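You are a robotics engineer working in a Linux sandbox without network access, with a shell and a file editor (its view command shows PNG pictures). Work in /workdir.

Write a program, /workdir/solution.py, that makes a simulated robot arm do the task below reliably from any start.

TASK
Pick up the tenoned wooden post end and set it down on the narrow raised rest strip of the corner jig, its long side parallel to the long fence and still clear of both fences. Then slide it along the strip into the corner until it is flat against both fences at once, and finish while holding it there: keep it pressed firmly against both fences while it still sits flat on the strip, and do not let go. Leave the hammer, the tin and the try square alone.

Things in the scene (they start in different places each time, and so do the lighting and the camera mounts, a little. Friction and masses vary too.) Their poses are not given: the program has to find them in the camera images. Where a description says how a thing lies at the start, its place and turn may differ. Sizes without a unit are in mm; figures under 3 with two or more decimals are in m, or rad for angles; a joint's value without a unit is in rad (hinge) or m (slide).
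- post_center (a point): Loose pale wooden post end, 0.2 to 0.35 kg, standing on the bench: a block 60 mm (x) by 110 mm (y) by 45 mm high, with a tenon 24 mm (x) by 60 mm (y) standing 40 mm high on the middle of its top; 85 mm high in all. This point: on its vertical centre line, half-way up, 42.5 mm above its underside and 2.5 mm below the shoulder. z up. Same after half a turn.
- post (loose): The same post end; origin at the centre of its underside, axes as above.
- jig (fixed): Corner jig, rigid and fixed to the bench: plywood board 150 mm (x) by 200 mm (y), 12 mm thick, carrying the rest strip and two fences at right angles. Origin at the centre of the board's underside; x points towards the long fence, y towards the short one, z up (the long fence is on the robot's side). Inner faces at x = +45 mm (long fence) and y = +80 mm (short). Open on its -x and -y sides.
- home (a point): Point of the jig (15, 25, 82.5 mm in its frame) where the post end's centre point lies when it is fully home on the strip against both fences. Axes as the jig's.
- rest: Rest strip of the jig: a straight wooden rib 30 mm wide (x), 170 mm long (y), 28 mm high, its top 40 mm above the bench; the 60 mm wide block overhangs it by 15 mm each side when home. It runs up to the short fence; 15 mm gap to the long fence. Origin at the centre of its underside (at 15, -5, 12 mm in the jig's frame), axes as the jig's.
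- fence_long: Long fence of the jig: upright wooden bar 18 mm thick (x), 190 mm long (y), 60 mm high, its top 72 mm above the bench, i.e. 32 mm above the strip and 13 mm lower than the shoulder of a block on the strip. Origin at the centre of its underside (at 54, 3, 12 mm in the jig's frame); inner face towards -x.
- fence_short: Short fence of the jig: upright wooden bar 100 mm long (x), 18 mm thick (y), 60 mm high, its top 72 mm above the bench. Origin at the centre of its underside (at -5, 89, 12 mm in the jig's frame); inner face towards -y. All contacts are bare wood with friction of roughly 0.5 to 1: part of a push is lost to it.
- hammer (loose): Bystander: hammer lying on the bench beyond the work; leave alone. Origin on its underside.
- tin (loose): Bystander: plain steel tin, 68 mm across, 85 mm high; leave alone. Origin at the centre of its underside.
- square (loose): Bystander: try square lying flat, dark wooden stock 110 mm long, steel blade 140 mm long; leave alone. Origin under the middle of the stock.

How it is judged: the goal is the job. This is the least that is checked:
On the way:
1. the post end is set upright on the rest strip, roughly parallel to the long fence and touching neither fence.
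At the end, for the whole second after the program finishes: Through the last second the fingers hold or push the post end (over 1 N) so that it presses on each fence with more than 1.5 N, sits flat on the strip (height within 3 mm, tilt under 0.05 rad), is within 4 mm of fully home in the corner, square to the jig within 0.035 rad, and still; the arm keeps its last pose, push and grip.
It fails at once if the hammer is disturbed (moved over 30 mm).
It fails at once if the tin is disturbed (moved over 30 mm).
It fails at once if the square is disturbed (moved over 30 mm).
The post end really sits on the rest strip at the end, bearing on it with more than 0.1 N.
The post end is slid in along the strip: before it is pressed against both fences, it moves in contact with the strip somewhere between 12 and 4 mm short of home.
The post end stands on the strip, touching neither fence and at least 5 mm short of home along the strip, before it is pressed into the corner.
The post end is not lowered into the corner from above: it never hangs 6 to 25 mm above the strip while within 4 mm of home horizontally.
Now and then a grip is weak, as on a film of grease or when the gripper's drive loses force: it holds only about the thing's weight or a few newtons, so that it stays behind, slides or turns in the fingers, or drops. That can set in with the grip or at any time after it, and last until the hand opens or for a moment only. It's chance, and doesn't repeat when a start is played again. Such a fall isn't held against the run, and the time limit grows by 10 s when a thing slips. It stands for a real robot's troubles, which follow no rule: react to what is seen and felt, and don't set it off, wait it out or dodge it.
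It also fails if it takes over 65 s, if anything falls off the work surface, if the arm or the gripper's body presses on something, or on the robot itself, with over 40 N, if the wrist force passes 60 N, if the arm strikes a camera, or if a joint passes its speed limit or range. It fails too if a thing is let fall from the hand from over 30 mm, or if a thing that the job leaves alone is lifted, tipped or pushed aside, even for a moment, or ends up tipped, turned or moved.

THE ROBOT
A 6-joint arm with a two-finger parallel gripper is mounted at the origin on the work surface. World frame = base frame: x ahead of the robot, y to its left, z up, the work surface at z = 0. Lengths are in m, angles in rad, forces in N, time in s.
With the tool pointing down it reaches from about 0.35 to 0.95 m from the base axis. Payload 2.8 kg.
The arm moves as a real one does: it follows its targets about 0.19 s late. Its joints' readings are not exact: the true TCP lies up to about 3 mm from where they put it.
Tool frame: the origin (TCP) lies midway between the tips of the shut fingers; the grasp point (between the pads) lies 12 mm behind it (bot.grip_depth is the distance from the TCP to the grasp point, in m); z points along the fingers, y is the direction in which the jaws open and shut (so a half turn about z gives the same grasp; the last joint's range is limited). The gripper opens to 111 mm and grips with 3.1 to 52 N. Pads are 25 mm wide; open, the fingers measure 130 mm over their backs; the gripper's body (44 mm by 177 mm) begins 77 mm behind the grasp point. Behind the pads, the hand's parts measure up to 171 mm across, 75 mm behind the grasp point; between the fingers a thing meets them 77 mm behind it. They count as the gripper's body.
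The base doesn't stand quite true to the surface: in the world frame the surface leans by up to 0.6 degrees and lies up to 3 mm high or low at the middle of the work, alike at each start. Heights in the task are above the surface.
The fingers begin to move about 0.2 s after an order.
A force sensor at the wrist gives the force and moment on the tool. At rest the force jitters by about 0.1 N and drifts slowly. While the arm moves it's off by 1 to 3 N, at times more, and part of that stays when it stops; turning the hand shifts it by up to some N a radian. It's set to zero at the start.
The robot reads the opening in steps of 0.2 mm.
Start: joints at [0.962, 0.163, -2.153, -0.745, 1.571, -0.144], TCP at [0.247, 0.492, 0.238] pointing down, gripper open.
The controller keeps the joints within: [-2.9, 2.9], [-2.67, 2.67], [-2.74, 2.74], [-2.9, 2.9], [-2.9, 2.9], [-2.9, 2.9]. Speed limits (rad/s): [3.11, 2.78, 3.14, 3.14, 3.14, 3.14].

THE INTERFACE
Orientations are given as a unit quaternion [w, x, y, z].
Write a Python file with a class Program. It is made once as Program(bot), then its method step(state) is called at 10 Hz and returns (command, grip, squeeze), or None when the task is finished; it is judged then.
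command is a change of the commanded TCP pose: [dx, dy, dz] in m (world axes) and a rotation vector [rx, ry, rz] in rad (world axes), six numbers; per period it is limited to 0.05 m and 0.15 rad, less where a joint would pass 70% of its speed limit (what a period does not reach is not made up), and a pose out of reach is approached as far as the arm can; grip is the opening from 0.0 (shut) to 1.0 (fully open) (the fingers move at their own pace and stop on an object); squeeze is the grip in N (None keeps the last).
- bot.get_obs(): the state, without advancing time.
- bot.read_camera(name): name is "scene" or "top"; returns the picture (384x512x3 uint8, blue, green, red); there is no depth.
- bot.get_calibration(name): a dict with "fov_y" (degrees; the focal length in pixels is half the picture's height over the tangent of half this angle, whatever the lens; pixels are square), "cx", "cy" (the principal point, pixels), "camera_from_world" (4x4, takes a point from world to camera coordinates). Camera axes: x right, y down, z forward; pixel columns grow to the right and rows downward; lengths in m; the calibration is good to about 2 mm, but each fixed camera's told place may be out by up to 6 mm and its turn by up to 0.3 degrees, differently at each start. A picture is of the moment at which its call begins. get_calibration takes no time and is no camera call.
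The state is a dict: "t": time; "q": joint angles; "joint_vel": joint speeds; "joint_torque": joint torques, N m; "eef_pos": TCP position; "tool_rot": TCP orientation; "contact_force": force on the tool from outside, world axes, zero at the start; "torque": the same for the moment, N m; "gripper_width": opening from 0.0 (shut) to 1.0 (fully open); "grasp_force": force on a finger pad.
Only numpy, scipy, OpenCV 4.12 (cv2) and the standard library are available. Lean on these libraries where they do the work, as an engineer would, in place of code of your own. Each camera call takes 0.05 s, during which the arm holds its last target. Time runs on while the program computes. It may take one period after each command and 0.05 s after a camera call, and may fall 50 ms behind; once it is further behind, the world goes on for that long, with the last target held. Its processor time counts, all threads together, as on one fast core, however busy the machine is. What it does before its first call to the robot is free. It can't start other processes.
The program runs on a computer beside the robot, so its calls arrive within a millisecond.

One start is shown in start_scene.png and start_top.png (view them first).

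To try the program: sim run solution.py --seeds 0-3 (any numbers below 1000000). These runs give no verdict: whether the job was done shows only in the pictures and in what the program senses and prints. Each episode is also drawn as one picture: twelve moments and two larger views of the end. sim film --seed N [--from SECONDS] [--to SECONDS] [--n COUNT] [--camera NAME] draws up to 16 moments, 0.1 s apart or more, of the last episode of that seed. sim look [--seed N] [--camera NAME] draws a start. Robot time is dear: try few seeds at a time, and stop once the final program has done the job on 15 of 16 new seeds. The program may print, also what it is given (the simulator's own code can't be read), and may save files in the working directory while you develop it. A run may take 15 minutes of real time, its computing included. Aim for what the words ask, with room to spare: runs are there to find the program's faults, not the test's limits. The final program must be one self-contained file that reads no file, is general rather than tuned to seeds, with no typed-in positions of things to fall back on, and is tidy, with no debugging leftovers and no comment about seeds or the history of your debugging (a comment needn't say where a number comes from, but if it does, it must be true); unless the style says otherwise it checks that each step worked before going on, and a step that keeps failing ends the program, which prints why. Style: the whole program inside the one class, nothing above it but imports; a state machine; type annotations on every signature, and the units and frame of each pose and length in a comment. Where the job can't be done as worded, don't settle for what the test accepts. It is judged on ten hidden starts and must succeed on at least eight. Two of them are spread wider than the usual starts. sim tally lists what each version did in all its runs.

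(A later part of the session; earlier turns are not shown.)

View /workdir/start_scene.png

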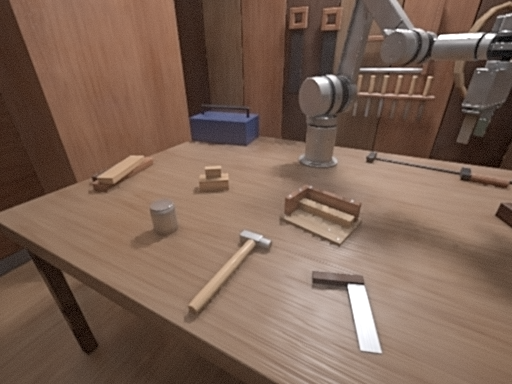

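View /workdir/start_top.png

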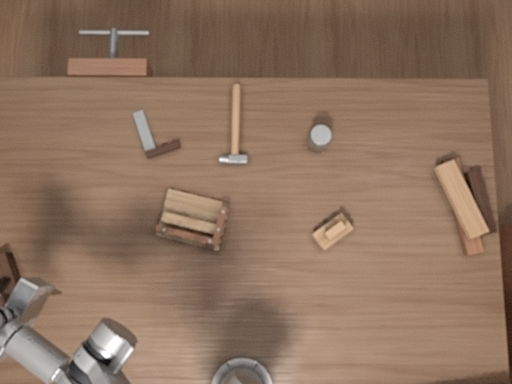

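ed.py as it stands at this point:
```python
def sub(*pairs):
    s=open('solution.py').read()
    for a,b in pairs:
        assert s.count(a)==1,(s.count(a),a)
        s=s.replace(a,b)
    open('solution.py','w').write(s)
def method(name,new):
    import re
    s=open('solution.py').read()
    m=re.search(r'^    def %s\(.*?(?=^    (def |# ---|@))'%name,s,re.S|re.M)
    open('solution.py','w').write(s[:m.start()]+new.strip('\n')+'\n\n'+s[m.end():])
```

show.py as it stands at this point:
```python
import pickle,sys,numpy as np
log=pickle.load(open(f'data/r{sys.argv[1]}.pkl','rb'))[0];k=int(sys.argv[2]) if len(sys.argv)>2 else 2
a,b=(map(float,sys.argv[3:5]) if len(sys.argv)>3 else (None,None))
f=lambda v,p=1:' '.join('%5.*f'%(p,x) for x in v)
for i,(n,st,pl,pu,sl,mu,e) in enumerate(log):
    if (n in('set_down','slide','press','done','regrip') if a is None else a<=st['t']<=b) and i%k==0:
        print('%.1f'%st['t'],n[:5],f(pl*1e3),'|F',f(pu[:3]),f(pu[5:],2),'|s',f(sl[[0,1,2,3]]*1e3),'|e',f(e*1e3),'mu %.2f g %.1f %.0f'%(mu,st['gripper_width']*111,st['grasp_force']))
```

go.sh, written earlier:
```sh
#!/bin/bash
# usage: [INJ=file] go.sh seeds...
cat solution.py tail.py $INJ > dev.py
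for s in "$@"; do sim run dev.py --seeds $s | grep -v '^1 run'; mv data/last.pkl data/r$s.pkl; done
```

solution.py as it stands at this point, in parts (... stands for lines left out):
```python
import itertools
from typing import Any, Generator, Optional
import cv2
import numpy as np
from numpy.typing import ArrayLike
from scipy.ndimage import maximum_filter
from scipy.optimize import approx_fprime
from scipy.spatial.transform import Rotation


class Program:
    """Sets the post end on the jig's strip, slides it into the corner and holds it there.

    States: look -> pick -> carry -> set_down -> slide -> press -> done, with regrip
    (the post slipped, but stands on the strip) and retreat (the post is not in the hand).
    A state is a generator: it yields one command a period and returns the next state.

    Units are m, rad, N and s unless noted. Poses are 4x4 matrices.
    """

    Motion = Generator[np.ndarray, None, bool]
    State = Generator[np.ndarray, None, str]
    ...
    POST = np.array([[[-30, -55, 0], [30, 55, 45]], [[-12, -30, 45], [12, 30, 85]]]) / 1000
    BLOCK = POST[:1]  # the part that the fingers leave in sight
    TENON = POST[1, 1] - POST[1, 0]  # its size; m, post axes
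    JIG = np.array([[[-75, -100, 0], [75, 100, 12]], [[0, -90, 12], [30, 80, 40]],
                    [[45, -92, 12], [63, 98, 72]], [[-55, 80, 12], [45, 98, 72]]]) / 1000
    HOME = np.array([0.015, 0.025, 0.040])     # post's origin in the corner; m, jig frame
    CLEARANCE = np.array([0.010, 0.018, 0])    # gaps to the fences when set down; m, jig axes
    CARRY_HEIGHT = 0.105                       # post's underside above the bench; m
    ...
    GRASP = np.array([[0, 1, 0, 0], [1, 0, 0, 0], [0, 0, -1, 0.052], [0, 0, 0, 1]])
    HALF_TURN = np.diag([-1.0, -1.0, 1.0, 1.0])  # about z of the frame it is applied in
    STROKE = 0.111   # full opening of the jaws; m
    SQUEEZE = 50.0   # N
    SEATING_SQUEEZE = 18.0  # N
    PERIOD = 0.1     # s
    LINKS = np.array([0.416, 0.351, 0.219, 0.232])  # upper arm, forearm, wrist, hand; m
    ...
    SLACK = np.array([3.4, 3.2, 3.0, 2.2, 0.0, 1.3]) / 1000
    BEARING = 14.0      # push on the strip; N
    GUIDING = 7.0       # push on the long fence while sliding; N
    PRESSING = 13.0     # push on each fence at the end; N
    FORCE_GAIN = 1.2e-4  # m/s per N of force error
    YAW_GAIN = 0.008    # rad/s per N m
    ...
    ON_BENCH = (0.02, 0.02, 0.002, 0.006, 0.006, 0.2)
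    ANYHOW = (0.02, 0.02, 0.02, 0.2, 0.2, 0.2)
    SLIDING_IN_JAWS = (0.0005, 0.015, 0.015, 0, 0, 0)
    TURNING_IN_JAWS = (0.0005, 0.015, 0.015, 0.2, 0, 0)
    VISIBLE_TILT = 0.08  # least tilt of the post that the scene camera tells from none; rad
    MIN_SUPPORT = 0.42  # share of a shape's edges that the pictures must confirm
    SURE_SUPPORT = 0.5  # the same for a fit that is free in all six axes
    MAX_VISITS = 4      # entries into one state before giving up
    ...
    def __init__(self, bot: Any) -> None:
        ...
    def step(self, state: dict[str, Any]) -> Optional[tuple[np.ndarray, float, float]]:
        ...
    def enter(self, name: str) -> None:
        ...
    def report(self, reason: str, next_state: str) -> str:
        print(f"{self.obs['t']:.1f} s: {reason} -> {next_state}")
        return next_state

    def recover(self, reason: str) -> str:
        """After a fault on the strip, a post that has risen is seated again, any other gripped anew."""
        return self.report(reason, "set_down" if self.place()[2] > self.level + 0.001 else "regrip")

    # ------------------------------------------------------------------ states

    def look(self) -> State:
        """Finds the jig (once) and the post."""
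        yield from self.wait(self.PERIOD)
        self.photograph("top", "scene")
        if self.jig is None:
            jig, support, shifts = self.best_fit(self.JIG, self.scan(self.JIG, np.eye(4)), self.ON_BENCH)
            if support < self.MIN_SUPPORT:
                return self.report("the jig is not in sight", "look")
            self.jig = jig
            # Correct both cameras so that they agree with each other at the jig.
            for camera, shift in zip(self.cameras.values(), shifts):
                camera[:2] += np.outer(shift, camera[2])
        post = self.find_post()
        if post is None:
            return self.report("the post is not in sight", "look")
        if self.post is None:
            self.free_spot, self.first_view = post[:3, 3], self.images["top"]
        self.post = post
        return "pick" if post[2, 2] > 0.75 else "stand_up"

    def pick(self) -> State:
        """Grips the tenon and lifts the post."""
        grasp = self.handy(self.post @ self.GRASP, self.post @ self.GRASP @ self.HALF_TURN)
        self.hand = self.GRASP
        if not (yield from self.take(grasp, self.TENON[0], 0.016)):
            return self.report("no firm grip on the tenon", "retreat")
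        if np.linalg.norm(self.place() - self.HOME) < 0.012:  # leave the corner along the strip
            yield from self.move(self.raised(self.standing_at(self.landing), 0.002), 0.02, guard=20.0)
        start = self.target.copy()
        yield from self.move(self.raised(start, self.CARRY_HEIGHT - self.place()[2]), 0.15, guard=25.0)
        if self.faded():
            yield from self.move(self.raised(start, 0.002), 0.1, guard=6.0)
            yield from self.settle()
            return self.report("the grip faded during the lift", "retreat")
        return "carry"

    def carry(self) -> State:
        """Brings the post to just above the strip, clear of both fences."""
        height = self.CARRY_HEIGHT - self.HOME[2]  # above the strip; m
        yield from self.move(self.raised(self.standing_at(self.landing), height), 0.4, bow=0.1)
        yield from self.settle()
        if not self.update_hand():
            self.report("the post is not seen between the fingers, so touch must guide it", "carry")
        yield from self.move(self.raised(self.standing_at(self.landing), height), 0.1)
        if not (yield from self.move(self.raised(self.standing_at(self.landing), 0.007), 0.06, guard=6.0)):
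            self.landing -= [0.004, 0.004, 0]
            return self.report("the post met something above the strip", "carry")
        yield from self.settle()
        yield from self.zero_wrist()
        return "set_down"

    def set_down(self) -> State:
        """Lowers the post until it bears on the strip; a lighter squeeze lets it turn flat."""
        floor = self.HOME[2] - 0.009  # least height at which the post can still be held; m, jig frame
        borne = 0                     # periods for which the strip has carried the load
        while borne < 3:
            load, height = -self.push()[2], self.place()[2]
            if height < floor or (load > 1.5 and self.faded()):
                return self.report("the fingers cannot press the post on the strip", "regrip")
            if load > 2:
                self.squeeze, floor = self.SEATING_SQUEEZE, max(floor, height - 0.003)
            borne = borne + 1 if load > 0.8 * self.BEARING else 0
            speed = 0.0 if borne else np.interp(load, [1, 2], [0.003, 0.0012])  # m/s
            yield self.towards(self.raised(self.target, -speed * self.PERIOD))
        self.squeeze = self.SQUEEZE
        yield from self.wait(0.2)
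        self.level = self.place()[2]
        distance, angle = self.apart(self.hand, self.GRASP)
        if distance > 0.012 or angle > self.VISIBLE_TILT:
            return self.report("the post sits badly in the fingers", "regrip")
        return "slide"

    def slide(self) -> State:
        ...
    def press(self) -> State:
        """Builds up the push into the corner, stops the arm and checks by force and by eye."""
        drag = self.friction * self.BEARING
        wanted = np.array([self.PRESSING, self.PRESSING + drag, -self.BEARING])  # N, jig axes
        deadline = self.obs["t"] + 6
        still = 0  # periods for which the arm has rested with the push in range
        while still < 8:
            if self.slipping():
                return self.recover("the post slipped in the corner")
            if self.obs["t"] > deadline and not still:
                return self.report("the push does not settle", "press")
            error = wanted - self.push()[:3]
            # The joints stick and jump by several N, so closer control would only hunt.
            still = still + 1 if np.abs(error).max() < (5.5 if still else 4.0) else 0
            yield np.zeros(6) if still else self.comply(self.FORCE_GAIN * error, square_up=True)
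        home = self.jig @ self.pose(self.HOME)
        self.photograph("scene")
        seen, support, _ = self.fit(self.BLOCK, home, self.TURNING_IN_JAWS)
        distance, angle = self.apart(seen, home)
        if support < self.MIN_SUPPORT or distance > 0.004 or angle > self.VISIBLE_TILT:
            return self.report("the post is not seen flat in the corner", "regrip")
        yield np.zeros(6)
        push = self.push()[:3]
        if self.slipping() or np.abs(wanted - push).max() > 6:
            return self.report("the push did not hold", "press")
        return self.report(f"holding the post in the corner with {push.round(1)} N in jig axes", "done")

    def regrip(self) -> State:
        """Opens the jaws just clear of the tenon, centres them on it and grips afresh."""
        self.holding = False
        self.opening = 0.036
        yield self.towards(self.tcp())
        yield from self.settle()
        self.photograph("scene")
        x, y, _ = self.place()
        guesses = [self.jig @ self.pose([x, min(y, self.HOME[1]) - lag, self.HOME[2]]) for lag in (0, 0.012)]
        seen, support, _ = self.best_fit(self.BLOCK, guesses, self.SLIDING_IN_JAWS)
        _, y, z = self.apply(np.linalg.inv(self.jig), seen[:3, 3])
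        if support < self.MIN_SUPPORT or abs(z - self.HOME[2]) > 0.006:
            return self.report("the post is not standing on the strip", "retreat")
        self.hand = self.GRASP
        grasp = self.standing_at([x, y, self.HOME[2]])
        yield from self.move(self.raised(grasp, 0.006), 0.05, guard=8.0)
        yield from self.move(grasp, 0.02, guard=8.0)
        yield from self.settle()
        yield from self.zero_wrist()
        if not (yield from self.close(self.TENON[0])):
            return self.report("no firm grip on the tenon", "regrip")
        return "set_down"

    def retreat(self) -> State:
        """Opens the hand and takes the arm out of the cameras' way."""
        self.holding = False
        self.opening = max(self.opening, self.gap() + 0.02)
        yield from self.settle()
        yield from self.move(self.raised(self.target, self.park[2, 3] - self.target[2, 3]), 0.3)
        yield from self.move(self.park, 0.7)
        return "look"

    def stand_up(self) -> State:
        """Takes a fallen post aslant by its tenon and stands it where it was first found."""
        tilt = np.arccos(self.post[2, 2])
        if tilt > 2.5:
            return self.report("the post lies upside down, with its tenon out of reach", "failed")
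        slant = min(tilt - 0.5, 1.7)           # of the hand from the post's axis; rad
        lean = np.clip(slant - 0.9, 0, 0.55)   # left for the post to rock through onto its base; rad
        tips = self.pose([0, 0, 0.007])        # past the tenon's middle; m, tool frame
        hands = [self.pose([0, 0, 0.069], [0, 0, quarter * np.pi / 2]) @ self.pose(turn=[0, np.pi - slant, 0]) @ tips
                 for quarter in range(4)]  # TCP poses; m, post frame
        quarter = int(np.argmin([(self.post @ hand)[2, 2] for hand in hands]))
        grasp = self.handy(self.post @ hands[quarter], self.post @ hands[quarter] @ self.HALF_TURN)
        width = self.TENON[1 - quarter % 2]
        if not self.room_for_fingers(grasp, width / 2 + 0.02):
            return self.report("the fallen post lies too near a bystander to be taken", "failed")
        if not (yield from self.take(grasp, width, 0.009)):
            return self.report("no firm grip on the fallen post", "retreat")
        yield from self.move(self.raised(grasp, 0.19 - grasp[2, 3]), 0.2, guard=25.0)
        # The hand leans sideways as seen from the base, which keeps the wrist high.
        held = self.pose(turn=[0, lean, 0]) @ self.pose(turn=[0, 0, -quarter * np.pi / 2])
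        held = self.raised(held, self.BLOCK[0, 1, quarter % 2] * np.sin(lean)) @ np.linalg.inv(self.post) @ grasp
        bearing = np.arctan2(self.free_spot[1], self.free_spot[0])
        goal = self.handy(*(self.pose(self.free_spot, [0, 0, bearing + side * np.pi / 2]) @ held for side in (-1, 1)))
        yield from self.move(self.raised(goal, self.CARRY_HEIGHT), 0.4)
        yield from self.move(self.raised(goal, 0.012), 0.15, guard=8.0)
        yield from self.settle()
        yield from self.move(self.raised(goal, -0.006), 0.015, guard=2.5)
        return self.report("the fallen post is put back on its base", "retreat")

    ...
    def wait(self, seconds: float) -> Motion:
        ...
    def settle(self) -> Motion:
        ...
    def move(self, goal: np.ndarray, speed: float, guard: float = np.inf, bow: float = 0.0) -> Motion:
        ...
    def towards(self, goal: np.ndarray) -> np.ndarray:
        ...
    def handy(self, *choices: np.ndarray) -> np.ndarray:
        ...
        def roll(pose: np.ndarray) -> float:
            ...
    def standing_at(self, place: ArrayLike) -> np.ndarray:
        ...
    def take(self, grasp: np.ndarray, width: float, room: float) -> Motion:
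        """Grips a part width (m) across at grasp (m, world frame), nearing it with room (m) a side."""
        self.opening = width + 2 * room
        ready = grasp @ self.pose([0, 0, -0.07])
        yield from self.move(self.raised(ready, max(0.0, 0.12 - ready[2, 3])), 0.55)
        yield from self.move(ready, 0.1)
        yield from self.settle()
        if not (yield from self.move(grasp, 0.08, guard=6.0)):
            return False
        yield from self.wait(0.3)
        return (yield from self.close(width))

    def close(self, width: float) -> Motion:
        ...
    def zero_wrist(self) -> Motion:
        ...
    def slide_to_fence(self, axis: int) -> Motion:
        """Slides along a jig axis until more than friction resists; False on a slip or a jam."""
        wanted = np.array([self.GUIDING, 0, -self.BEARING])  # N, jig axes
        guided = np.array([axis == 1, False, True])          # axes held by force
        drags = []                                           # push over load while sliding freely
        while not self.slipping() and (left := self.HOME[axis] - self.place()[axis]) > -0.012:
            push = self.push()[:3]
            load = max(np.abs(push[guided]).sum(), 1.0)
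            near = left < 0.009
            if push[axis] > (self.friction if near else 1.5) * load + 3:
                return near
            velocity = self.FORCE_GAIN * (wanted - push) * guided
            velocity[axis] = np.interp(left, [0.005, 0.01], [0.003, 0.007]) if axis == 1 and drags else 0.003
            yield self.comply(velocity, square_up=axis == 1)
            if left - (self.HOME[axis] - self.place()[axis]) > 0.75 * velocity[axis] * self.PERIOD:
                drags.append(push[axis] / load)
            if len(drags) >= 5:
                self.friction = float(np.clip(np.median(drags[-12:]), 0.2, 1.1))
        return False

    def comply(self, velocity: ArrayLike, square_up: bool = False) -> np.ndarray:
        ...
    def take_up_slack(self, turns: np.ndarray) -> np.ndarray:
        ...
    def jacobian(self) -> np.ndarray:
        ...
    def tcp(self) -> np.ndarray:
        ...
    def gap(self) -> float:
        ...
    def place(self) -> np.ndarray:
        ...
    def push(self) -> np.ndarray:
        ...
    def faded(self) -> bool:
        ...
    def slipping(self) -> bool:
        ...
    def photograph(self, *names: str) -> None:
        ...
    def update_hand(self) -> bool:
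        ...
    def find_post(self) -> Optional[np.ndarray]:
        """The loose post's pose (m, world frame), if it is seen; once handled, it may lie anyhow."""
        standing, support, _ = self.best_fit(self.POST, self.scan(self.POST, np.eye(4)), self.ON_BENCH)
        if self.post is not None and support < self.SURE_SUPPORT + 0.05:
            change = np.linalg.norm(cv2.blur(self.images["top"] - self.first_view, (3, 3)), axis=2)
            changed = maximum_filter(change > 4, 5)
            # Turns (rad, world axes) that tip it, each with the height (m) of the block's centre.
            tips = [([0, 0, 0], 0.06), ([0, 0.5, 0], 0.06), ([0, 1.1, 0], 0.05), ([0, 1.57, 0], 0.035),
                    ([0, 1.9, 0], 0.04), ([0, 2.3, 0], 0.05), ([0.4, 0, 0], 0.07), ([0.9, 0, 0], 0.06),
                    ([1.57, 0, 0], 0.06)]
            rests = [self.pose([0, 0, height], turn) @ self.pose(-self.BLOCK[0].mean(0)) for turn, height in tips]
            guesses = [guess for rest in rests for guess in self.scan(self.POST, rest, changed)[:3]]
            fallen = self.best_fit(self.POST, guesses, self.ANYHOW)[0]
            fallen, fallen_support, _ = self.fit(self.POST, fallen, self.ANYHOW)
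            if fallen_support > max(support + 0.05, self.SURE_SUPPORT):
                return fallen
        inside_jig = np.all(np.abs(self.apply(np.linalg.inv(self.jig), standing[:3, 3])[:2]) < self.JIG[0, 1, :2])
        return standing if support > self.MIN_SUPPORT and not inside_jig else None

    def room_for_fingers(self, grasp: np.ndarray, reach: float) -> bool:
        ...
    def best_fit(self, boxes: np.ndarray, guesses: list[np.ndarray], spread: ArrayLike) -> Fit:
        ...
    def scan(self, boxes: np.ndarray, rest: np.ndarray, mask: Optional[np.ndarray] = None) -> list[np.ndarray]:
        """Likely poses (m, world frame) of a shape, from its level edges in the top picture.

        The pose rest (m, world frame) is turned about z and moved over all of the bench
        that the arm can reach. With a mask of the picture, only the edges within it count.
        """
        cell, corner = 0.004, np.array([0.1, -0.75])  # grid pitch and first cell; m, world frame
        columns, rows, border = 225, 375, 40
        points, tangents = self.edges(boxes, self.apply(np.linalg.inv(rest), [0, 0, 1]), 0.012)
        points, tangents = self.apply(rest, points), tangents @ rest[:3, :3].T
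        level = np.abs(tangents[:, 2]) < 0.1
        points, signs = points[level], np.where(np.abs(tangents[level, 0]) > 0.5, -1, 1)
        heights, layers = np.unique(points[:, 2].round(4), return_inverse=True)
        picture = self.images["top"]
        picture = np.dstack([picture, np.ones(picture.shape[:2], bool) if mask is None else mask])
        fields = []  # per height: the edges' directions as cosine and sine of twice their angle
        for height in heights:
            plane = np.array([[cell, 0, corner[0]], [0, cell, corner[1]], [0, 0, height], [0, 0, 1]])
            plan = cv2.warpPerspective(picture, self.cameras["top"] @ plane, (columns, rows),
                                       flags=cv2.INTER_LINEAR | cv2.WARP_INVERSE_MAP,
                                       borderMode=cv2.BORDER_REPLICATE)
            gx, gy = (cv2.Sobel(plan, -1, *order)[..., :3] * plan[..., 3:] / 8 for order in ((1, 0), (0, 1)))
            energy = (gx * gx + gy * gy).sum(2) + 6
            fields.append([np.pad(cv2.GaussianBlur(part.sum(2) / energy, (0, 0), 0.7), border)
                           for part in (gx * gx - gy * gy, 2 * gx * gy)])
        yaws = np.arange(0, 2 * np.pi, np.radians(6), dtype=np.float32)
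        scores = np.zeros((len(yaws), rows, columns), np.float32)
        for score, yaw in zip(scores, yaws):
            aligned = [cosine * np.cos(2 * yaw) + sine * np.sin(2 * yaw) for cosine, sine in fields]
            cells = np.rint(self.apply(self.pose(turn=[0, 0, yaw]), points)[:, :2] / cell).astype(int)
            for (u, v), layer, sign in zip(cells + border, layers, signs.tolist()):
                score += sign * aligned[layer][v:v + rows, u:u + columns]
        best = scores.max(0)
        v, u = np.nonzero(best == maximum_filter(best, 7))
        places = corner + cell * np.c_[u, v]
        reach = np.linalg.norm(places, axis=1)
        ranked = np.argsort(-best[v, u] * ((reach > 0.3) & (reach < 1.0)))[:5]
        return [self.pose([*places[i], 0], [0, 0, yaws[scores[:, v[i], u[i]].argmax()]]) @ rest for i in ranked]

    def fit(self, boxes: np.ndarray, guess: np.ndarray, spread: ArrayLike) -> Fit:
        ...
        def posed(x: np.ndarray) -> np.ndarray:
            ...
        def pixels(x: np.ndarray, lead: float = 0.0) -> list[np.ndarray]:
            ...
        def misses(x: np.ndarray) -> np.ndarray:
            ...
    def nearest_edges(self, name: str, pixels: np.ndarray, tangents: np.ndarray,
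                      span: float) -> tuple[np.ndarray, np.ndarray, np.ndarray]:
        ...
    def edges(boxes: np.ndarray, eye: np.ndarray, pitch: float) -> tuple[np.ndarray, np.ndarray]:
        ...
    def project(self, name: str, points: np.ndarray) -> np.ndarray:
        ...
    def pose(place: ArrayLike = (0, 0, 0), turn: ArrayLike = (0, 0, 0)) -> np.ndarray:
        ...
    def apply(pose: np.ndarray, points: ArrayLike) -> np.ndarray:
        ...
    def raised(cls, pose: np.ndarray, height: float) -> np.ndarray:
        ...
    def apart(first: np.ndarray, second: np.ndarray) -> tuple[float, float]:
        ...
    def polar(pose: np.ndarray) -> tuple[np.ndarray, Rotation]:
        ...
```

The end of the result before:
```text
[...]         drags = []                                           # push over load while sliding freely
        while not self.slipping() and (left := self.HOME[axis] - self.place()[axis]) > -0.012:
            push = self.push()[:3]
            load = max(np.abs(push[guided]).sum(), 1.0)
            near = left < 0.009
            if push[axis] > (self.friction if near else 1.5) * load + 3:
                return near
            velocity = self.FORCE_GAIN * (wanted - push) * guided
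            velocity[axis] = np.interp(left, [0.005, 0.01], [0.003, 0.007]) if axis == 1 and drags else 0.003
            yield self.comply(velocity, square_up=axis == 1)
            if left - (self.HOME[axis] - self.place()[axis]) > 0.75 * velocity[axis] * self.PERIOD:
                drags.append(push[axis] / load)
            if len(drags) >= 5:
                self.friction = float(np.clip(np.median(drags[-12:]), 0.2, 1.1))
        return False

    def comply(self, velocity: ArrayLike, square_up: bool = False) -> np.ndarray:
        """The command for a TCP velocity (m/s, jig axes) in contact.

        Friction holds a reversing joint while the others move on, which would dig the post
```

```bash
cd /workdir; cat > e9.py <<'E'
from ed import *
sub(('near = left < 0.009','near = left < 0.013'),
('''    States: look -> pick -> carry -> set_down -> slide -> press -> done, with regrip
    (the post slipped, but stands on the strip) and retreat (the post is not in the hand).
''','''    States: look -> pick -> carry -> set_down -> slide -> press -> done.
    Recovery: regrip (the post slipped but stands on the strip), retreat (let go and look
    again) and stand_up (the post has fallen over).
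'''),
('''        if not (yield from self.move(self.raised(self.standing_at(self.landing), 0.007), 0.06, guard=6.0)):
            self.landing -= [0.004, 0.004, 0]
            return self.report("the post met something above the strip", "carry")
''','''        lowered = yield from self.move(self.raised(self.standing_at(self.landing), 0.007), 0.06, guard=6.0)
        if not lowered and self.place()[2] > self.JIG[2, 1, 2] - 0.008:
            self.landing -= [0.004, 0.004, 0]
            return self.report("the post met the top of a fence", "carry")
'''),
('if distance > 0.012 or angle > self.VISIBLE_TILT:','if distance > 0.012 or angle > self.VISIBLE_TILT or abs(self.level - self.HOME[2]) > 0.006:'),
('''        if support < self.MIN_SUPPORT or distance > 0.004 or angle > self.VISIBLE_TILT:
            return self.report("the post is not seen flat in the corner", "regrip")
''','''        if support < self.MIN_SUPPORT:
            self.report("the post is hidden, so only touch confirms that it is home", "press")
        elif distance > 0.004 or angle > self.VISIBLE_TILT:
            return self.report("the post is not flat in the corner", "regrip")
'''),
('''seen, support, _ = self.fit(self.BLOCK, home, self.TURNING_IN_JAWS)''','''seen, support, _ = self.best_fit(self.BLOCK, [home, home @ self.pose([0, -0.01, 0])], self.TURNING_IN_JAWS)'''),
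('return self.report("the jig is not in sight", "look")','return self.stand_aside("the jig is not in sight")'),
('return self.report("the post is not in sight", "look")','return self.stand_aside("the post is not in sight")'),
('''    # ------------------------------------------------------------------ states
''','''    def stand_aside(self, reason: str) -> str:
        """After a failed look, parks the arm further round, in case it hides something."""
        bearing = self.polar(self.park)[0][1]
        self.park = self.pose(turn=[0, 0, (np.pi / 2 - bearing) / 2]) @ self.park
        return self.report(reason, "retreat")

    # ------------------------------------------------------------------ states
'''),
('self.opening = max(self.opening, self.gap() + 0.02)','self.opening = min(max(self.opening, self.gap() + 0.02), self.STROKE)'),
('self.scan(self.JIG, np.eye(4)),','self.scan(self.JIG, np.eye(4))[:6],'),
('(reach < 1.0)))[:5]','(reach < 1.0)))[:40]'),
('"""Likely poses (m, world frame) of a shape, from its level edges in the top picture.','"""Likely poses (m, world frame) of a shape, best first, from its level edges in the top picture.'),
('''        standing, support, _ = self.best_fit(self.POST, self.scan(self.POST, np.eye(4)), self.ON_BENCH)
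''','''        beside_jig = [guess for guess in self.scan(self.POST, np.eye(4))
                      if np.any(np.abs((np.linalg.inv(self.jig) @ guess)[:2, 3]) > self.JIG[0, 1, :2])]
        standing, support, _ = self.best_fit(self.POST, beside_jig[:6], self.ON_BENCH)
'''),
('''        inside_jig = np.all(np.abs(self.apply(np.linalg.inv(self.jig), standing[:3, 3])[:2]) < self.JIG[0, 1, :2])
''',''),(' and not inside_jig',''),
('''        if self.slipping() or np.abs(wanted - push).max() > 6:''','''        if self.slipping() or np.abs(wanted - push).max() > 6.0:'''),
('''        yield from self.move(self.raised(start, self.CARRY_HEIGHT - self.place()[2]), 0.15, guard=25.0)
        if self.faded():
''','''        lifted = yield from self.move(self.raised(start, self.CARRY_HEIGHT - self.place()[2]), 0.15, guard=25.0)
        if not lifted or self.faded():
'''),('"the grip faded during the lift"','"the post snagged or the grip faded during the lift"'),
('''        start = self.target.copy()
''','''        start = self.target.copy()  # m, world frame
'''),
('''        grasp = self.handy(self.post @ self.GRASP, self.post @ self.GRASP @ self.HALF_TURN)
''','''        grasp = self.handy(self.post @ self.GRASP, self.post @ self.GRASP @ self.HALF_TURN)  # m, world frame
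'''),
('''        home = self.jig @ self.pose(self.HOME)
''','''        home = self.jig @ self.pose(self.HOME)  # m, world frame
'''),
('''        x, y, _ = self.place()
''','''        x, y, _ = self.place()  # m, jig frame
'''),
('''        grasp = self.standing_at([x, y, self.HOME[2]])
''','''        grasp = self.standing_at([x, y, self.HOME[2]])  # m, world frame
'''),
('''        ready = grasp @ self.pose([0, 0, -0.07])
''','''        ready = grasp @ self.pose([0, 0, -0.07])  # m, world frame
'''),
('''self.post @ hands[quarter] @ self.HALF_TURN)
''','''self.post @ hands[quarter] @ self.HALF_TURN)  # m, world frame
'''),
('''        # The hand leans sideways as seen from the base, which keeps the wrist high.
''','''        # TCP pose at put-down: held in the free spot's frame, goal in the world frame; m.
        # The hand leans sideways as seen from the base, which keeps the wrist high.
'''))
E
python3 e9.py
cat > inj_weak.py <<'E'
    done=0;weak=False
    def inject(s,r):
        if s.jig is None: return r
        trig=[s.name=='set_down',s.name=='press' and s.obs['t']>s.t0+1,False][s.done] if MODE==0 else [s.name=='slide' and s.place()[1]>14,False][s.done]
        if trig and not s.weak: s.weak=True;s.done+=1;print('   weak from',s.obs['t'])
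        if s.weak and r[1]>.2: s.weak=False
        return (r[0],r[1],3.1) if s.weak else r
E
for c in "3 0" "4 1"; do set -- $c; (cat inj_weak.py; echo "MODE=$2") > inj.py; INJ=inj.py ./go.sh $1; done
```

```text
seed 3: ran (48.13 s, 0.83 s of it while the program computed)
  peaks (forces smoothed over 0.04 s; joint_speed as a share of its limit): {'wrist_N': 34.76, 'joint_speed': 0.26}
  printed:
      [0.0 look]
      [0.1 pick]
      [6.8 carry]
         fit [0.  3.5 2.8] [ 0.006 -0.     0.   ] 0.68
         fit [ 0.  -1.8  6.7] [-0.176 -0.    -0.   ] 0.54
         fit [-0.   6.8 -7.4] [0.083 0.    0.   ] 0.33
         fit [ 0.  -0.1 -0.1] [ 0. -0.  0.] 0.69
      [12.8 set_down]
       weak from 12.8333
    15.6 s: the fingers cannot press the post on the strip -> regrip
      [15.6 regrip] [ 4.7  7.4 39.3] [ 0.16  0.78 -4.11 -0.  ] mu 1.00
         fit [ 0.  -0.  -0.6] [-0.  0. -0.] 0.64
         fit [-0.  11.8 -0.5] [-0.  0. -0.] 0.64
      [19.0 set_down]
      [20.7 slide] [ 3.7  8.2 38.9] [ -3.65   2.43 -13.4   -0.05] mu 1.00
      [31.5 press] [18.3 27.6 38.7] [  3.06  12.1  -18.65   0.09] mu 0.33
       weak from 32.6333
    32.7 s: the post slipped in the corner -> regrip
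      [32.7 regrip] [19.5 28.2 38.4] [ 6.05  4.52 -5.02 -0.1 ] mu 0.33
         fit [ 0.   4.7 -1.8] [-0.  0. -0.] 0.61
         fit [-0.  16.6 -1.9] [-0.  0. -0.] 0.61
      [36.0 set_down]
    38.0 s: the fingers cannot press the post on the strip -> regrip
      [38.0 regrip] [18.7 29.9 36.9] [ 3.52 -0.01 -1.69  0.23] mu 0.33
         fit [ 0.   4.  -1.5] [-0.  0. -0.] 0.59
         fit [-0.  15.8 -1.5] [-0.  0. -0.] 0.59
      [41.4 set_down]
    43.4 s: the fingers cannot press the post on the strip -> regrip
      [43.4 regrip] [18.2 28.  36.1] [ 1.88 -0.11 -0.39  0.1 ] mu 0.33
         fit [ 0.   3.1 -1.1] [-0.  0. -0.] 0.59
         fit [ 0.  15.1 -1. ] [-0.  0. -0.] 0.58
      [46.8 set_down]
    46.8 s: giving up after 4 tries at 'set_down' -> failed
seed 3 drawn, picture: /workdir/pics/film_37_3.png
seed 4: ran (25.92 s, 0.82 s of it while the program computed)
  peaks (forces smoothed over 0.04 s; joint_speed as a share of its limit): {'wrist_N': 19.47, 'joint_speed': 0.29}
  printed:
      [0.0 look]
      [0.1 pick]
      [7.9 carry]
         fit [-0.1  2.1  2.6] [ 0.002 -0.     0.   ] 0.53
         fit [ 0.   1.  -8.6] [-0.05 -0.    0.  ] 0.34
         fit [-0.   2.8 -0.7] [0.025 0.    0.   ] 0.35
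         fit [-0.1 -0.2 -0.1] [ 0. -0.  0.] 0.53
      [13.0 set_down]
      [15.3 slide] [ 4.5  6.5 43.8] [ -2.18  -1.54 -12.42   0.02] mu 1.00
      [22.3 press] [10.1 22.5 43.9] [  9.52   9.82 -10.62   0.02] mu 0.29
         fit [0.  0.3 0.4] [-0.002 -0.     0.   ] 0.57
         fit [ 0.  -3.6  0.5] [-0.007 -0.    -0.   ] 0.43
    24.6 s: holding the post in the corner with [ 11.6  14.1 -10. ] N in jig axes -> done
      [24.6 done] [10.1 22.5 44.1] [11.6  14.07 -9.95  0.04] mu 0.29
seed 4 drawn, picture: /workdir/pics/film_38_4.png
```

```bash
cd /workdir; python3 show.py 3 2 31 44 | cut -c1-56,82-; python3 show.py 4 3 15 25| cut -c1-56,120-
```

```text
31.1 slide  18.3  26.8  38.8 |F   6.0   6.4 -13.4  0.10 2 |e  -2.9   2.3   0.8  15.2  -4.0  -1.1 mu 0.33 g 23.9 50
31.3 slide  18.3  27.4  38.8 |F   6.3   6.4 -12.8  0.08 2 |e  -2.9   2.4   0.8  15.2  -4.0  -1.1 mu 0.33 g 23.9 50
31.5 press  18.3  27.6  38.7 |F   3.1  12.1 -18.7  0.09 2 |e  -3.2   0.5  -0.8  14.9  -4.1  -1.0 mu 0.33 g 23.9 50
31.7 press  18.2  27.6  38.8 |F   2.1  12.9 -20.5  0.13 2 |e  -3.6  -4.3  -4.8  14.6  -4.1  -0.9 mu 0.33 g 23.9 50
31.9 press  18.2  27.6  38.7 |F   2.3  12.8 -20.7  0.19 2 |e  -4.0  -5.3  -6.6  14.7  -4.1  -0.8 mu 0.33 g 23.9 50
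32.1 press  18.2  27.5  38.7 |F   1.8  17.3 -24.7  0.14 2 |e  -4.0  -6.1  -7.1  14.9  -5.2  -0.7 mu 0.33 g 23.9 50
32.3 press  18.2  27.5  38.7 |F   1.5  19.4 -26.6  0.11 2 |e  -4.0  -7.0  -7.7  15.1  -5.8  -0.7 mu 0.33 g 23.9 50
32.5 press  18.2  27.5  38.7 |F   1.5  20.1 -28.3  0.11 2 |e  -4.1  -8.1  -8.4  15.4  -6.1  -0.6 mu 0.33 g 23.9 50
32.7 regri  19.5  28.2  38.4 |F   6.0   4.5  -5.0 -0.10 2 |e   0.0  -0.0   0.0   0.0  -0.0   0.0 mu 0.33 g 26.3 3
32.9 regri  18.8  28.1  38.6 |F  19.3  -2.2  -2.7 -0.06 8 |e   0.1   0.1  -0.3   0.5  -2.3  -0.1 mu 0.33 g 23.9 50
33.1 regri  19.6  28.4  38.3 |F   0.1   0.6   0.0  0.01 2 |e   0.2  -0.1   0.1   0.4   0.2  -0.1 mu 0.33 g 35.4 0
33.3 regri  19.6  28.4  38.4 |F   0.0   0.3  -0.0  0.00 5 |e   0.2  -0.1   0.1   0.5   0.2  -0.1 mu 0.33 g 36.0 0
33.6 regri  19.6  28.5  38.4 |F  -0.2   0.7   0.0  0.02 3 |e   0.7 -13.8   9.0  29.4  -3.8  -6.8 mu 0.33 g 36.0 0
33.8 regri  20.3  28.5  37.9 |F  -0.1   0.8  -0.2  0.01 2 |e   1.0 -16.6   7.5  26.2  -3.2  -5.2 mu 0.33 g 36.0 0
34.0 regri  19.8  30.0  43.6 |F  -0.1  -0.6  -0.5  0.00 2 |e   0.9   3.3   0.2  -2.5  -0.8  -0.8 mu 0.33 g 36.0 0
34.2 regri  19.6  30.5  44.6 |F   0.0   0.2   0.1 -0.00 2 |e   0.9   9.9  -0.9  -9.1  -0.2  -0.0 mu 0.33 g 36.0 0
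34.4 regri  20.1  30.0  42.8 |F  -0.9  -0.1   0.3  0.01 2 |e   0.9   7.1  -0.8  -8.8  -0.1   0.1 mu 0.33 g 36.0 0
34.6 regri  20.0  30.1  40.1 |F  -0.1   0.1   0.3  0.00 2 |e   0.9   0.7  -0.8  -2.8  -0.1   0.1 mu 0.33 g 36.0 0
34.8 regri  19.8  30.3  40.1 |F  -0.2   0.1   0.3  0.01 2 |e   0.9   0.0  -0.8  -0.9  -0.1   0.1 mu 0.33 g 36.0 0
35.0 regri  19.7  30.4  40.1 |F  -0.1  -0.0   0.4  0.01 2 |e   0.0  -0.1   0.0   0.2   0.0   0.1 mu 0.33 g 36.0 0
35.2 regri  19.7  30.4  40.0 |F  -0.1  -0.0  -0.1  0.00 2 |e   0.0  -0.4  -0.0   0.4   0.0  -0.0 mu 0.33 g 36.0 0
35.4 regri  19.7  30.4  40.1 |F  -0.1   0.1  -0.1 -0.01 2 |e   0.0  -0.3  -0.0   0.5   0.0   0.0 mu 0.33 g 36.0 0
35.6 regri  19.2  30.4  40.3 |F   5.5  -1.3   2.0  0.24 2 |e  -0.5  -0.3  -0.1   1.7  -0.3  -0.1 mu 0.33 g 23.9 50
35.8 regri  19.1  30.2  40.3 |F   4.0  -1.4   1.6  0.17 8 |e  -0.8  -0.3  -0.1   1.7  -0.1  -0.0 mu 0.33 g 23.9 50
36.0 set_d  19.0  30.1  40.3 |F   2.6  -0.9   1.8  0.12 0 |e  -1.0   0.4  -0.1   0.9  -0.1   0.0 mu 0.33 g 23.9 50
36.2 set_d  19.0  30.0  40.3 |F   2.0  -0.7   1.8  0.11 5 |e  -1.2   1.8  -0.2  -0.7  -0.1  -0.0 mu 0.33 g 23.9 50
36.4 set_d  18.6  30.0  39.9 |F   3.4   1.8  -5.7  0.31 2 |e  -1.5   0.8  -0.4   1.0  -0.3  -0.1 mu 0.33 g 23.9 18
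36.6 set_d  18.6  30.0  39.5 |F   4.4  -0.2  -1.9  0.21 2 |e  -1.6   0.7  -0.4   0.7  -0.2  -0.1 mu 0.33 g 24.1 14
36.8 set_d  18.8  29.8  38.9 |F   4.6  -0.1  -1.9  0.21 9 |e  -1.6   0.5  -0.4  -0.1  -0.3  -0.0 mu 0.33 g 24.1 14
37.0 set_d  18.9  29.6  38.5 |F   5.4  -0.1  -1.7  0.21 5 |e  -1.6   0.7  -0.5  -1.0  -0.3  -0.0 mu 0.33 g 24.1 14
37.2 set_d  18.9  29.6  38.1 |F   5.3   1.5  -0.8  0.20 2 |e  -1.6   1.0  -0.6  -1.7  -0.4  -0.1 mu 0.33 g 24.1 14
37.4 set_d  18.8  29.8  37.9 |F   4.6  -0.1  -1.9  0.23 2 |e  -1.5   0.9  -0.7  -1.0  -0.3  -0.1 mu 0.33 g 24.1 14
37.6 set_d  18.8  29.8  37.5 |F   4.0  -0.1  -1.7  0.22 2 |e  -1.6   0.7  -0.7  -0.8  -0.2  -0.1 mu 0.33 g 24.1 14
37.8 set_d  18.7  29.8  37.2 |F   3.9  -0.0  -1.6  0.23 2 |e  -1.6   0.9  -0.7  -0.8  -0.2  -0.1 mu 0.33 g 24.1 14
38.0 regri  18.7  29.9  36.9 |F   3.5  -0.0  -1.7  0.23 2 |e   0.0   0.0  -0.0  -0.0  -0.0   0.0 mu 0.33 g 24.1 14
38.2 regri  18.7  29.9  36.6 |F   3.6  -0.0  -1.6  0.22 2 |e   0.0  -0.6  -0.0   0.6   0.0   0.0 mu 0.33 g 24.1 14
38.4 regri  19.9  29.6  36.0 |F  -0.1  -0.1  -0.1  0.01 7 |e   0.0  -0.7   1.6   0.5   2.2   0.1 mu 0.33 g 35.4 0
38.6 regri  19.9  29.5  36.0 |F  -0.1  -0.1  -0.3  0.01 2 |e  -0.0  -0.6   1.7   0.4   2.2   0.1 mu 0.33 g 36.0 0
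38.9 regri  19.1  28.6  36.0 |F  -0.8  -0.0  -0.1  0.01 0 |e  -1.5 -12.2  -0.3  11.5  -0.1   0.4 mu 0.33 g 36.0 0
39.1 regri  18.7  28.5  36.3 |F   0.4   0.1  -0.7  0.03 4 |e  -1.6 -23.8  -0.7  22.9  -0.4   0.7 mu 0.33 g 36.0 0
39.3 regri  18.6  28.2  43.4 |F   0.3  -0.0  -0.3 -0.00 2 |e  -1.5  -2.1  -0.7   2.3  -1.5   0.8 mu 0.33 g 36.0 0
39.5 regri  18.1  28.5  46.2 |F  -0.4   0.4  -0.1 -0.00 2 |e  -1.6  11.1  -1.5  -9.1  -2.0   0.8 mu 0.33 g 36.0 0
39.7 regri  18.3  28.2  45.3 |F  -0.7   0.4  -0.6 -0.00 8 |e  -1.6  11.1  -1.7 -10.6  -2.1   0.8 mu 0.33 g 36.0 0
39.9 regri  18.5  27.9  41.3 |F  -0.5   0.2  -0.5 -0.00 2 |e  -1.6   2.5  -1.6  -4.1  -2.1   0.8 mu 0.33 g 36.0 0
40.1 regri  18.3  28.2  40.8 |F  -0.3  -0.4  -0.2  0.02 2 |e  -1.6   0.8  -1.5  -1.3  -2.1   0.7 mu 0.33 g 36.0 0
40.3 regri  18.1  28.4  41.0 |F  -0.1  -0.1  -0.2  0.00 2 |e   0.0   0.0   0.0   0.0   0.0   0.0 mu 0.33 g 36.0 0
40.5 regri  18.1  28.4  41.0 |F  -0.2   0.0  -0.4  0.01 2 |e  -0.1  -0.0   0.0   0.3   0.0   0.0 mu 0.33 g 36.0 0
40.7 regri  18.0  28.5  41.1 |F   0.1  -0.2   0.1  0.02 2 |e   0.0   0.0   0.0   0.4   0.0   0.1 mu 0.33 g 36.0 0
40.9 regri  18.3  28.2  40.3 |F   0.0   0.1  -0.2  0.02 1 |e   0.0  -1.3   0.0   0.5   0.0   0.0 mu 0.33 g 28.3 0
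41.1 regri  18.2  28.3  40.3 |F   0.5  -0.1  -0.4 -0.01 2 |e   0.0  -1.4  -0.0   0.6   0.0  -0.2 mu 0.33 g 23.9 50
41.3 regri  18.3  28.2  40.2 |F   0.5  -0.1  -0.5 -0.02 3 |e  -0.0  -1.4   0.1   0.5   0.0  -0.2 mu 0.33 g 23.9 50
41.5 set_d  18.2  28.2  40.3 |F   2.1   1.3  -0.2  0.14 0 |e  -0.0   0.0  -0.1  -0.9  -0.3  -0.4 mu 0.33 g 23.9 50
41.7 set_d  18.0  28.2  40.4 |F   0.3   0.1   1.5  0.02 2 |e  -0.0   1.4  -0.2  -1.7  -0.6  -0.6 mu 0.33 g 23.9 15
41.9 set_d  17.9  28.4  39.8 |F  -0.2  -0.1  -1.9  0.03 2 |e  -0.0   0.5  -0.3  -0.6  -0.6  -0.6 mu 0.33 g 23.9 15
42.1 set_d  18.1  28.1  39.2 |F   2.7  -0.3  -1.6  0.07 2 |e  -0.1   0.5   0.6   0.0  -0.8  -0.6 mu 0.33 g 23.9 15
42.3 set_d  18.0  28.1  39.2 |F  -0.0   2.5  -6.6  0.06 2 |e  -0.1   0.9   0.5   0.1  -0.8  -0.6 mu 0.33 g 23.9 18
42.5 set_d  18.1  28.1  38.6 |F   2.3  -0.5  -0.9  0.08 9 |e  -0.0   0.8   0.5  -0.6  -0.7  -0.5 mu 0.33 g 23.9 6
42.7 set_d  18.3  27.9  37.9 |F   2.6  -0.1  -0.6  0.11 9 |e   0.0   1.2   0.3  -2.2  -0.7  -0.6 mu 0.33 g 24.1 6
42.9 set_d  18.1  28.1  37.6 |F   1.1   0.3  -0.7  0.11 2 |e  -0.0   1.4   0.3  -1.5  -0.7  -0.6 mu 0.33 g 24.1 6
43.1 set_d  18.1  28.1  37.1 |F   1.1  -0.1  -0.5  0.11 2 |e  -0.0   1.4   0.2  -1.6  -0.6  -0.5 mu 0.33 g 24.1 6
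43.3 set_d  18.1  28.1  36.5 |F   0.7  -0.0  -0.8  0.10 2 |e  -0.0   1.5   0.1  -1.6  -0.7  -0.5 mu 0.33 g 24.1 6
43.5 regri  18.3  27.9  35.7 |F   2.6   0.3  -0.4  0.12 2 |e   0.0  -0.6   0.5   0.8  -0.0  -0.0 mu 0.33 g 24.1 6
43.7 regri  18.5  28.0  35.6 |F   0.1   0.1  -0.5 -0.00 4 |e  -0.0  -0.8   0.4   0.8   0.7   0.1 mu 0.33 g 31.6 0
43.9 regri  18.5  28.0  35.6 |F  -0.1   0.2  -0.0  0.02 9 |e   0.0  -0.8   0.5   0.9   0.8   0.0 mu 0.33 g 36.0 0
15.0 set_d   4.5   6.5  43.7 |F  -2.9  -2.2 -12.7  0.02 .0 mu 1.00 g 23.9 18
15.3 slide   4.5   6.5  43.8 |F  -2.2  -1.5 -12.4  0.02 .0 mu 1.00 g 23.9 50
15.6 slide   4.5   6.5  43.8 |F  -2.3  -1.4 -12.3  0.03 .8 mu 1.00 g 23.9 50
15.9 slide   4.5   6.4  43.8 |F   1.0   2.0 -10.3 -0.02 .5 mu 1.00 g 23.9 50
16.2 slide   4.7   6.5  43.8 |F   1.4   3.0 -12.9 -0.07 .2 mu 1.00 g 23.9 50
16.5 slide   4.7   6.6  43.7 |F   3.0   3.3 -15.5 -0.13 .4 mu 1.00 g 23.9 50
16.8 slide   5.4   7.1  43.8 |F   2.9   1.9 -14.6 -0.08 .4 mu 1.00 g 23.9 50
17.1 slide   6.5   7.1  43.7 |F   3.3  -1.1 -15.0 -0.01 .4 mu 0.22 g 23.9 50
17.4 slide   7.4   7.1  43.7 |F   3.4  -0.6 -14.6 -0.02 .5 mu 0.23 g 23.9 50
17.7 slide   8.4   7.0  43.8 |F   3.5  -0.0 -14.5 -0.03 .6 mu 0.23 g 23.9 50
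18.0 slide   9.3   7.0  43.8 |F   3.6  -0.3 -14.7 -0.02 .6 mu 0.23 g 23.9 50
18.3 slide  10.0   7.0  43.8 |F   7.7   1.4 -10.7  0.12 .3 mu 0.24 g 23.9 50
18.6 slide  10.1   7.2  43.9 |F  12.4   4.0  -6.8  0.40 .3 mu 0.24 g 23.9 50
18.9 slide  10.1   7.2  43.9 |F  14.4   4.9  -6.3  0.47 .6 mu 0.24 g 23.9 50
19.2 slide  10.0   7.3  44.0 |F  12.4   5.8  -9.0  0.42 .8 mu 0.24 g 23.9 50
19.5 slide  10.0   7.9  43.8 |F   6.3   6.2 -16.3  0.27 .6 mu 0.24 g 23.9 50
19.8 slide  10.1  10.2  43.9 |F   8.2   5.8 -12.4  0.19 .6 mu 0.24 g 23.9 50
20.1 slide  10.1  12.3  43.9 |F   7.7   6.0 -12.5  0.15 .6 mu 0.28 g 23.9 50
20.4 slide  10.1  14.3  43.9 |F   7.8   5.9 -13.2  0.13 .5 mu 0.29 g 23.9 50
20.7 slide  10.0  16.4  43.9 |F   6.8   5.7 -13.8  0.11 .3 mu 0.29 g 23.9 50
21.0 slide  10.1  18.3  43.9 |F   5.9   5.6 -13.8  0.09 .7 mu 0.28 g 23.9 50
21.3 slide  10.1  19.7  43.9 |F   6.9   5.6 -13.9  0.04 .3 mu 0.28 g 23.9 50
21.6 slide  10.1  20.8  43.8 |F   6.7   6.0 -13.9  0.04 .0 mu 0.28 g 23.9 50
21.9 slide  10.1  21.7  43.9 |F   6.4   5.9 -14.2  0.04 .0 mu 0.29 g 23.9 50
22.2 slide  10.1  22.5  43.9 |F   8.3   8.3 -11.9  0.02 .1 mu 0.29 g 23.9 50
22.5 press  10.2  22.5  44.0 |F  10.7  12.0  -9.3  0.07 .3 mu 0.29 g 23.9 50
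22.8 press  10.1  22.5  44.0 |F  10.9  12.6  -9.4  0.06 .1 mu 0.29 g 23.9 50
23.1 press  10.1  22.5  44.0 |F  11.5  13.4  -9.4  0.06 .2 mu 0.29 g 23.9 50
23.4 press  10.1  22.5  44.0 |F  11.4  13.4 -10.0  0.04 .2 mu 0.29 g 23.9 50
23.7 press  10.1  22.4  44.1 |F  11.6  13.8 -10.0  0.03 .2 mu 0.29 g 23.9 50
24.0 press  10.1  22.5  44.1 |F  11.7  14.1  -9.9  0.03 .2 mu 0.29 g 23.9 50
24.3 press  10.1  22.5  44.1 |F  11.7  14.0 -10.0  0.05 .2 mu 0.29 g 23.9 50
```

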